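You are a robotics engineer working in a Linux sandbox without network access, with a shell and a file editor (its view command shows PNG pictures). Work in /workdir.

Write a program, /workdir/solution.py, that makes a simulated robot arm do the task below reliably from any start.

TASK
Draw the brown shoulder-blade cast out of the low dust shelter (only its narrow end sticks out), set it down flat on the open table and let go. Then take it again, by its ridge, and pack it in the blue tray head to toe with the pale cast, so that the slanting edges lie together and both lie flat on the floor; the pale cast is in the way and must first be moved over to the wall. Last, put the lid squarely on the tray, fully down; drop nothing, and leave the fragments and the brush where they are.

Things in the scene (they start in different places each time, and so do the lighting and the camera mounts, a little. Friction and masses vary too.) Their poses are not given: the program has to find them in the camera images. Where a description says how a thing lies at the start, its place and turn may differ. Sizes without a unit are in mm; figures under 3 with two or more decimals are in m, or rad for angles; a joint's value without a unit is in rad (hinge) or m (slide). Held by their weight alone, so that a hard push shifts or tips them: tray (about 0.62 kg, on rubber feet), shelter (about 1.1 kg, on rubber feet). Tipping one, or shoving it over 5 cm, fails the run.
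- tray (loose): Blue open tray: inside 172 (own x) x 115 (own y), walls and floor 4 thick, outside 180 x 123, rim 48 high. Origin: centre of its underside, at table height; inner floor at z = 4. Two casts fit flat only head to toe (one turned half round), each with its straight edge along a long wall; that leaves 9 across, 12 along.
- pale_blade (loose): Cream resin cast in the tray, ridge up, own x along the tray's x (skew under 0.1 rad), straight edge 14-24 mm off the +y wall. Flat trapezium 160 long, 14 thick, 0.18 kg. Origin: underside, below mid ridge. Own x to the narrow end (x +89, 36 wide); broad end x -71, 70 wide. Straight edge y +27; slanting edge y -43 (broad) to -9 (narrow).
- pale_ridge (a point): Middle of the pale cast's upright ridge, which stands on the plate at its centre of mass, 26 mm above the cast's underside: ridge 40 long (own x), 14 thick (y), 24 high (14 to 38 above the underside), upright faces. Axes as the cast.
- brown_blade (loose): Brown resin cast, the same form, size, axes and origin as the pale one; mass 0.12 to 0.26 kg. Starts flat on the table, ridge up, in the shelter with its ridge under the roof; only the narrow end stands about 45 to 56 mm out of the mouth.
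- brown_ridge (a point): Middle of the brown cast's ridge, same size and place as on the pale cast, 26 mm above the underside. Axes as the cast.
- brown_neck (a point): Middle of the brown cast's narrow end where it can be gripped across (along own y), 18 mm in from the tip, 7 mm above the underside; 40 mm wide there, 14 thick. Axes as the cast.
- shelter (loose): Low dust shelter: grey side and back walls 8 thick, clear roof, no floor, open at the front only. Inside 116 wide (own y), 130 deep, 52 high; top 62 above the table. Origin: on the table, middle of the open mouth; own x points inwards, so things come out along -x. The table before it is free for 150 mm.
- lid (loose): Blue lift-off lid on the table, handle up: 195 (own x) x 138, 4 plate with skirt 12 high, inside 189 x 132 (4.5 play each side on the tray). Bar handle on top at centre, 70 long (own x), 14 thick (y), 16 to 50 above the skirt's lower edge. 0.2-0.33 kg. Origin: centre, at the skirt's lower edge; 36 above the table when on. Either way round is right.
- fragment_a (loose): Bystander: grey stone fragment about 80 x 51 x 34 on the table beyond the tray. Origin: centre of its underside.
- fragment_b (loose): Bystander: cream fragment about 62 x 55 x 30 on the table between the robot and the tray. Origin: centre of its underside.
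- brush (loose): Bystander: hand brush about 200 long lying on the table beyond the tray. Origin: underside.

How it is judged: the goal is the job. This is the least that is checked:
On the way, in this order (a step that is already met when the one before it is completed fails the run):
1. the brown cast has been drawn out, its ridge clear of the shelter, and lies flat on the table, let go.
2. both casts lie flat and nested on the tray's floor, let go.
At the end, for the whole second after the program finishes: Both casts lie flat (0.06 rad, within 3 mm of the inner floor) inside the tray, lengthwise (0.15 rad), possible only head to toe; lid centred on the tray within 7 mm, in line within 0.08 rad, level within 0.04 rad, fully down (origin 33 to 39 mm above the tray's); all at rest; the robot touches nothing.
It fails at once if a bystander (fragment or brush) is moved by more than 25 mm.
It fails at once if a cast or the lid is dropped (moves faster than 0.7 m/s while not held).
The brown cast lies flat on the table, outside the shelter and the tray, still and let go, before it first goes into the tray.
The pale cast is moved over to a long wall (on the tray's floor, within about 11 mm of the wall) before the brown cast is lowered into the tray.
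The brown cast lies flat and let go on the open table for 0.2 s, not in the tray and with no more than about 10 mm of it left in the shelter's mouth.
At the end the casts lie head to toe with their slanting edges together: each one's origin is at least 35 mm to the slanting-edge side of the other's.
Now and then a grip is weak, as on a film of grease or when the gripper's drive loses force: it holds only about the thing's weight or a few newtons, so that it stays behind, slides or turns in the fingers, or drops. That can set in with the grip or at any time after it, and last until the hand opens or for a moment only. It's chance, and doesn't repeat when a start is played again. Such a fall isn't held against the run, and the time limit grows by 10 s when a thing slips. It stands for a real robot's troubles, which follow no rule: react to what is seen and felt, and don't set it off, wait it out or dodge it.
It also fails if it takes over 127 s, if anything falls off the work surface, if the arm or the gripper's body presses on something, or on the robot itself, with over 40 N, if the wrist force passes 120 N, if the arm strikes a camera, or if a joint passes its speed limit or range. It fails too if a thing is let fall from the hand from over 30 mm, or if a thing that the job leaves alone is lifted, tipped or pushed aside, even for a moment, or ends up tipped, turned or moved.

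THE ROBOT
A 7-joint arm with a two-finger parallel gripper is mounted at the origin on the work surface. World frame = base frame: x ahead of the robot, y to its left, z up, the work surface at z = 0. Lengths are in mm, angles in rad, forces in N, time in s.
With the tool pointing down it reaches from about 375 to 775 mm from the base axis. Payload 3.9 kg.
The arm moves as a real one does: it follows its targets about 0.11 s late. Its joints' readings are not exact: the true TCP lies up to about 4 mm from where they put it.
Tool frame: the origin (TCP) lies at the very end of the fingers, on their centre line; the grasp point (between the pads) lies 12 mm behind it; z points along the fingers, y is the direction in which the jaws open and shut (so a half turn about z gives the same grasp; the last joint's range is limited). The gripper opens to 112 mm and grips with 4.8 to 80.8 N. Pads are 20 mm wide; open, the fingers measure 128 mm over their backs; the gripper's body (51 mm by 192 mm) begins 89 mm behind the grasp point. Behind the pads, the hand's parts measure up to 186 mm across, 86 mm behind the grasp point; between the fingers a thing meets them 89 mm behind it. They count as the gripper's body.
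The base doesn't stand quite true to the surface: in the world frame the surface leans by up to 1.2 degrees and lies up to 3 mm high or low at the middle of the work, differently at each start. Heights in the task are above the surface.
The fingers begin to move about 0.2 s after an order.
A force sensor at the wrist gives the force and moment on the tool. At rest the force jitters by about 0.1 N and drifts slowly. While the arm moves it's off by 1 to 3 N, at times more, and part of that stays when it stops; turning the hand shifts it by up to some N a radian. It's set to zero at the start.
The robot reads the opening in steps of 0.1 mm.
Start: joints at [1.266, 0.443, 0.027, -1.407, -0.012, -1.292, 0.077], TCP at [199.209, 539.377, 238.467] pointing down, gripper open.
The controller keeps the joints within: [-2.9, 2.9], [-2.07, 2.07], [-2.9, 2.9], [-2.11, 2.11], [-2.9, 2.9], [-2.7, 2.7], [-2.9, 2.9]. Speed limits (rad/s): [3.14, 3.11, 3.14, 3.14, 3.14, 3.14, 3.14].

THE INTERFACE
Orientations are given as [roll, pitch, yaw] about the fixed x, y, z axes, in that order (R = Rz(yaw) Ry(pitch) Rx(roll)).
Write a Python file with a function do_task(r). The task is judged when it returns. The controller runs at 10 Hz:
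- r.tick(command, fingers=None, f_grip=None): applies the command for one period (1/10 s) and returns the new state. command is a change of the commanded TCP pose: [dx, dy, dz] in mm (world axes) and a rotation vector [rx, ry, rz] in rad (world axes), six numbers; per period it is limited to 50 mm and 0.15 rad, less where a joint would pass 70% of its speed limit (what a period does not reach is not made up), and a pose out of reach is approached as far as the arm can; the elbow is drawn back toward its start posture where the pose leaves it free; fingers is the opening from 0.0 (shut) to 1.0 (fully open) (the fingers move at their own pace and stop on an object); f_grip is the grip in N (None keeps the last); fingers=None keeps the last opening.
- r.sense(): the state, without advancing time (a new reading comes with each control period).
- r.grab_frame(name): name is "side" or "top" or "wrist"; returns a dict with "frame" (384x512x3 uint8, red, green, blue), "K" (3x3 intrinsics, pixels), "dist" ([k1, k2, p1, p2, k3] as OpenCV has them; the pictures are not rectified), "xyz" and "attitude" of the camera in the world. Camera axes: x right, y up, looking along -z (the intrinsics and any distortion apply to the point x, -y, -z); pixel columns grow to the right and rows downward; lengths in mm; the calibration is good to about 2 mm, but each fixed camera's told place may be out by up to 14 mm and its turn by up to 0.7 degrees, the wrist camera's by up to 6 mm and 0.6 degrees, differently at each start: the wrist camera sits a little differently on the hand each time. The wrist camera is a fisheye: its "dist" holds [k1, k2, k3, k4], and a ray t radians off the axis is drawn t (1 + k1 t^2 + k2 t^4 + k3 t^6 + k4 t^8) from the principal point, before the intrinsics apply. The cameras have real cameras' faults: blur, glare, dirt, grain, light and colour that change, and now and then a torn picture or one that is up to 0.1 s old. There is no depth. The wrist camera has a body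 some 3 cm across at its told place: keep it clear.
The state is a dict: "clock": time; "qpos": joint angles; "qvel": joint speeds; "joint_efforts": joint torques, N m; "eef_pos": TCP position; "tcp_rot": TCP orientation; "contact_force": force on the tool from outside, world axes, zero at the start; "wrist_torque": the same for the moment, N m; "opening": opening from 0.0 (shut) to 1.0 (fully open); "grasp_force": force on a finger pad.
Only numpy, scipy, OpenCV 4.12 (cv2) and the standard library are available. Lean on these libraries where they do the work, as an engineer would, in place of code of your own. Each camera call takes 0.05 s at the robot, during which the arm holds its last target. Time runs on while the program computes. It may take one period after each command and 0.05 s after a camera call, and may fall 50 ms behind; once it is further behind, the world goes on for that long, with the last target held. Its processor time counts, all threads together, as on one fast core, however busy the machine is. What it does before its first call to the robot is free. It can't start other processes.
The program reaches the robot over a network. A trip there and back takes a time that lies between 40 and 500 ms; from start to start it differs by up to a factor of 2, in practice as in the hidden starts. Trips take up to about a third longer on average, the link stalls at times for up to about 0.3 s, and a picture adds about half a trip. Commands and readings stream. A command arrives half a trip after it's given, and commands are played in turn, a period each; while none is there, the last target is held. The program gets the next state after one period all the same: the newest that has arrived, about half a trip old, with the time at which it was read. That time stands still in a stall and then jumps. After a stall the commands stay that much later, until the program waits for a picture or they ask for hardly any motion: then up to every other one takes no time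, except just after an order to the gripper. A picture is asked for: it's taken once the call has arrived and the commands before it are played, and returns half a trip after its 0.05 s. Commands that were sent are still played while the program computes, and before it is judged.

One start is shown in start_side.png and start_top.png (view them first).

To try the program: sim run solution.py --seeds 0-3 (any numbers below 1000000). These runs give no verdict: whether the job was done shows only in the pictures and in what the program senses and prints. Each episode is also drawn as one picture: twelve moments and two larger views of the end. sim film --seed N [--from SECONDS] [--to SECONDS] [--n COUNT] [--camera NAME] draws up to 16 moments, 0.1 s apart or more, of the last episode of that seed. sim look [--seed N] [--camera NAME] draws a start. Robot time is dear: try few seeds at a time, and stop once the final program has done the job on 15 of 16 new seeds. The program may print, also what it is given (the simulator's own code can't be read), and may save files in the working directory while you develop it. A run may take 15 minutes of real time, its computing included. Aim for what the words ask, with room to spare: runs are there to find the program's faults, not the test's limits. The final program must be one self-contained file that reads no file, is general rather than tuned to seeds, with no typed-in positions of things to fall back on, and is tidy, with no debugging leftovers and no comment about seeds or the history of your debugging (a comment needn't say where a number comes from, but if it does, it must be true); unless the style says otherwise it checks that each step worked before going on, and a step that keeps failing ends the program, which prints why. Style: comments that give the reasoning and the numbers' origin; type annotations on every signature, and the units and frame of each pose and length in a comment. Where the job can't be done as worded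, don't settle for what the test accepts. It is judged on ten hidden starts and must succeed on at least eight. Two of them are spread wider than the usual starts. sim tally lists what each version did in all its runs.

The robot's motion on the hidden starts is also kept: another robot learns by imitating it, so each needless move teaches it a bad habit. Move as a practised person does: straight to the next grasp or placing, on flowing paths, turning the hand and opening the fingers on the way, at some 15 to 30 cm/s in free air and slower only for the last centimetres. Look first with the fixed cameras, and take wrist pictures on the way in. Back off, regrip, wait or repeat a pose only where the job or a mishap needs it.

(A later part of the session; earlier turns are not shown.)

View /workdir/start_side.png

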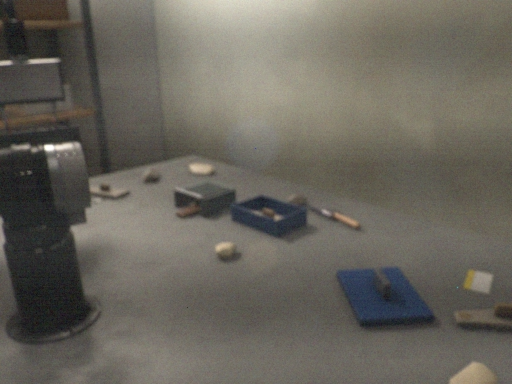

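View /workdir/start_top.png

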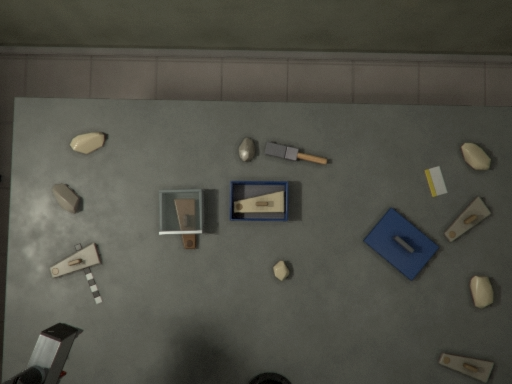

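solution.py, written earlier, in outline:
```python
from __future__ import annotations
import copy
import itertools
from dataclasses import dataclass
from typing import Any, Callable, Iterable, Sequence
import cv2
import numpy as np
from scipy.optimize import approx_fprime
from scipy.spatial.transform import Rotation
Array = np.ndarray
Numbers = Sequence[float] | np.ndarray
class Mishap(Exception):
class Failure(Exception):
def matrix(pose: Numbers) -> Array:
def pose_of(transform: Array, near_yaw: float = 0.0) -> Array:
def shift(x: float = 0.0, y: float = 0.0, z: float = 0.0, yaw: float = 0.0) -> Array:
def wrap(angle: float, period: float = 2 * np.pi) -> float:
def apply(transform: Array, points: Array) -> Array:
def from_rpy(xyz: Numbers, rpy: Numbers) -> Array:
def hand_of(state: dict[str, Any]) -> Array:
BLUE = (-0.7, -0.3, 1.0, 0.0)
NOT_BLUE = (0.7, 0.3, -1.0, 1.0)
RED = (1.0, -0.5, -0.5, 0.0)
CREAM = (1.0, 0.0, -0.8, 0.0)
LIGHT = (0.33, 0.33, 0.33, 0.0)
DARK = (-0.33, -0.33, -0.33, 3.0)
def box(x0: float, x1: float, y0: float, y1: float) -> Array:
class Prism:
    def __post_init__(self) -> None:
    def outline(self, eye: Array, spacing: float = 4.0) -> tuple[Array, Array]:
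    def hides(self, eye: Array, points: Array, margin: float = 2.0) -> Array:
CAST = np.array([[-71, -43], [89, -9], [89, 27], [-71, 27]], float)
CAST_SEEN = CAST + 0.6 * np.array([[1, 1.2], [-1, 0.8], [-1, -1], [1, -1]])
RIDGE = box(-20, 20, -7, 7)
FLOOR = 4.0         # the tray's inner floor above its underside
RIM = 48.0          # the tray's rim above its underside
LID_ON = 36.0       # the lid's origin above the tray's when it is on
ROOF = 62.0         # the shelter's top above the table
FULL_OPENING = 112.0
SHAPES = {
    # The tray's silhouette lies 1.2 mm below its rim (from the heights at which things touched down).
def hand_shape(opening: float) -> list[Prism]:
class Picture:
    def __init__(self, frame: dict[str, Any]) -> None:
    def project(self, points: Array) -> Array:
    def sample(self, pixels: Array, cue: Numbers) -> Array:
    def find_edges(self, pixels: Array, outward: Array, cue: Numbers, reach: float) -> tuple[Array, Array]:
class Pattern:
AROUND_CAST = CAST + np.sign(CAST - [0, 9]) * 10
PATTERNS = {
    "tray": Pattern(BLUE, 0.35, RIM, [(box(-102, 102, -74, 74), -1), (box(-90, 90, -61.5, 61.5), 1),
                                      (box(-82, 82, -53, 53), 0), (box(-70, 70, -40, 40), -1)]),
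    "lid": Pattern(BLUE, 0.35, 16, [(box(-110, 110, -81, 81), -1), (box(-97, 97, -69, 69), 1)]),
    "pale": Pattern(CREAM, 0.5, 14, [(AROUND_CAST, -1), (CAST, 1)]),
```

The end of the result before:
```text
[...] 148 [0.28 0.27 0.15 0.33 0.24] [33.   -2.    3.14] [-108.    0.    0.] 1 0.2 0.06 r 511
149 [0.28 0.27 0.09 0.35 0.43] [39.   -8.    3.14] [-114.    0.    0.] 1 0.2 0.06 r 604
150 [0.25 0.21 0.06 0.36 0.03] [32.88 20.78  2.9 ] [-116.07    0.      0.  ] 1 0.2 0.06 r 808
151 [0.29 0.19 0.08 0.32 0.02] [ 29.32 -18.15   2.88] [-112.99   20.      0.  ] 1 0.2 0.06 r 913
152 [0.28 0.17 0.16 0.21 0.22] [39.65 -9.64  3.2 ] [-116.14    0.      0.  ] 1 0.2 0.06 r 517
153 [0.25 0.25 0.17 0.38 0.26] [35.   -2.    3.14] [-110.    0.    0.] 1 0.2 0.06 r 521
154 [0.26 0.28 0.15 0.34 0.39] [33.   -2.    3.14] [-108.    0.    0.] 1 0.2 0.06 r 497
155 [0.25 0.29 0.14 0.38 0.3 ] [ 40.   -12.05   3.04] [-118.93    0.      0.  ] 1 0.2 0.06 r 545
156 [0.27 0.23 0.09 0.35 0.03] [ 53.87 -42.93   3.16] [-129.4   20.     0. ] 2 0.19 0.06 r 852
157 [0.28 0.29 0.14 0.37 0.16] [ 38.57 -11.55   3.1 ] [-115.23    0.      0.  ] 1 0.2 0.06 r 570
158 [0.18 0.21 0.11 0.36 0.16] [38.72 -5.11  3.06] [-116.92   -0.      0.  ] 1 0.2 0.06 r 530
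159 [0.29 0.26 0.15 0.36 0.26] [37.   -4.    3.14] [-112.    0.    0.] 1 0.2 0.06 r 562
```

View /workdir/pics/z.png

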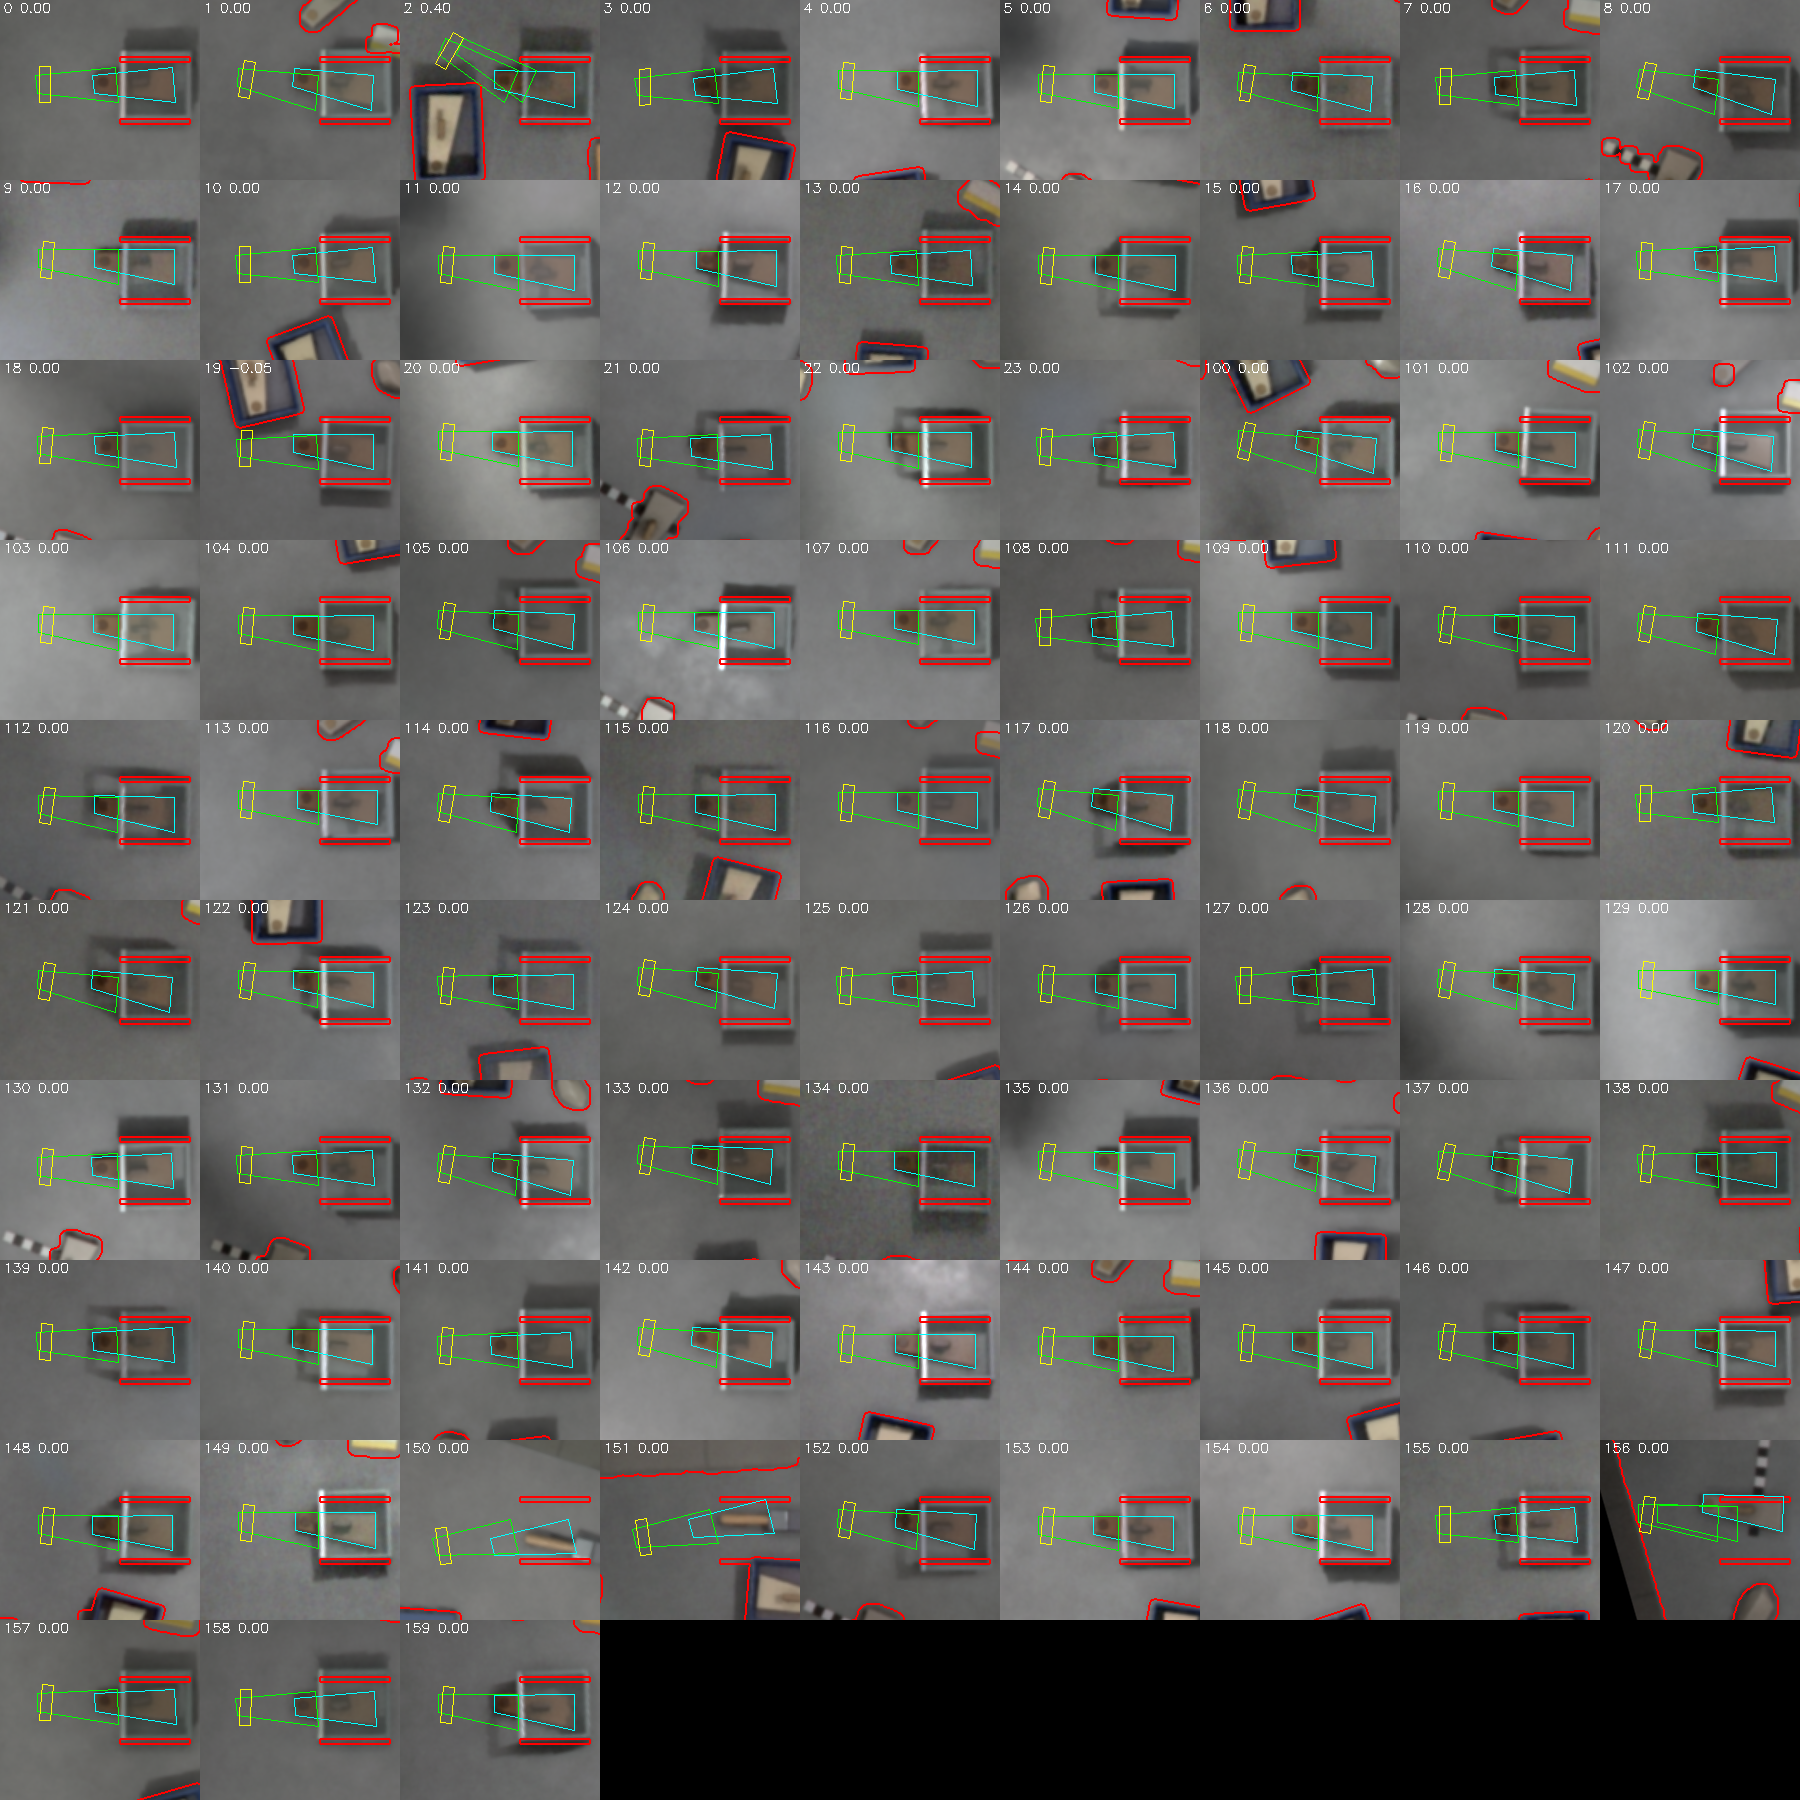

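```bash
cd /workdir; cat > t3.py <<'E'
import pickle,time,sys,cv2,numpy as np, solution as S
from solution import *
np.set_printoptions(precision=2,suppress=True,linewidth=200)
f0=pickle.load(open('data/s2.pkl','rb'))['top'][0]; out=[]
for s in list(range(24))+list(range(100,160)):
    if s<100: f=pickle.load(open(f'data/s{s}.pkl','rb'))['top'][0]
    else: f=dict(f0); f['frame']=cv2.imread(f'data/lt{s}.png')[:,:,::-1]
    p=Picture(f); cam=shift(-575)@p.told; t=time.time()
    a,c=search(p,cam,PATTERNS['shelter'],(280,600),np.arange(-.8,.8,.06),4.0); t=time.time()-t
    ctr=(matrix(a)@shift(69))[:2,3]
    b,c2=search(p,cam,PATTERNS['shelter'],(280,600),np.arange(-.8,.8,.06),4.0,blank=lambda P:np.linalg.norm(P[:,:2]-ctr,axis=1)<0) if 0 else (0,0)
    m=matrix(a)@shift(69); best=[]
    for k in range(4):
        g=m@shift(yaw=k*np.pi/2)@shift(-69)@shift(36,-8,0,np.pi)
        best.append(search(p,np.linalg.inv(g)@cam,PATTERNS['brown'],(16,24),np.arange(-.2,.21,.05),3.0)[1])
    out.append((round(c,2),s,a[[0,1,5]],np.array(best),round(t,2)))
for o in sorted(out,key=lambda o:o[0])[:14]: print(o)
print(sorted([(round(o[3][0]-o[3][1:].max(),3),o[1]) for o in out])[:12])
cv2.imwrite('pics/z.png',np.vstack([np.hstack([cv2.resize(cv2.imread(f'data/lt{s}.png')[100:300],None,fx=1.8,fy=1.8) for s in r]) for r in((150,151),(156,102))]))
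E
python3 t3.py
```

View /workdir/pics/z.png

```text
(0.11, 11, array([-112.  ,  -96.  ,   -0.26]), array([0.02, 0.02, 0.01, 0.02]), 0.04)
(0.12, 7, array([ -36. , -376. ,    0.1]), array([0.15, 0.06, 0.09, 0.06]), 0.04)
(0.12, 123, array([   8.  , -232.  ,   -0.08]), array([0.11, 0.03, 0.04, 0.03]), 0.04)
(0.12, 127, array([-44.  , 384.  ,   0.16]), array([0.16, 0.06, 0.09, 0.06]), 0.04)
(0.12, 139, array([92.  , 76.  , -0.26]), array([0.03, 0.03, 0.  , 0.05]), 0.04)
(0.13, 1, array([ -32.  , -388.  ,   -0.02]), array([0.12, 0.05, 0.05, 0.05]), 0.04)
(0.13, 3, array([ -28.  , -272.  ,   -0.14]), array([0.16, 0.07, 0.09, 0.06]), 0.04)
(0.13, 6, array([ 16.  , 276.  ,  -0.08]), array([0.12, 0.05, 0.05, 0.05]), 0.04)
(0.13, 9, array([ 24.  , 380.  ,   0.16]), array([0.11, 0.05, 0.05, 0.04]), 0.04)
(0.13, 116, array([   4.  , -392.  ,    0.04]), array([0.09, 0.04, 0.05, 0.04]), 0.04)
(0.13, 125, array([  16.  , -260.  ,    0.22]), array([0.14, 0.06, 0.07, 0.06]), 0.05)
(0.13, 131, array([ 4. , 16. , -0.2]), array([0.03, 0.04, 0.  , 0.04]), 0.04)
(0.13, 150, array([-24.  , 380.  ,  -0.14]), array([0.05, 0.02, 0.02, 0.02]), 0.04)
(0.14, 18, array([-24.  , 384.  ,   0.04]), array([0.11, 0.04, 0.04, 0.03]), 0.04)
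[(np.float64(-0.027), 157), (np.float64(-0.026), 128), (np.float64(-0.021), 139), (np.float64(-0.015), 111), (np.float64(-0.01), 20), (np.float64(-0.01), 131), (np.float64(-0.004), 107), (np.float64(-0.0), 11), (np.float64(0.032), 156), (np.float64(0.033), 151), (np.float64(0.035), 150), (np.float64(0.036), 102)]
```

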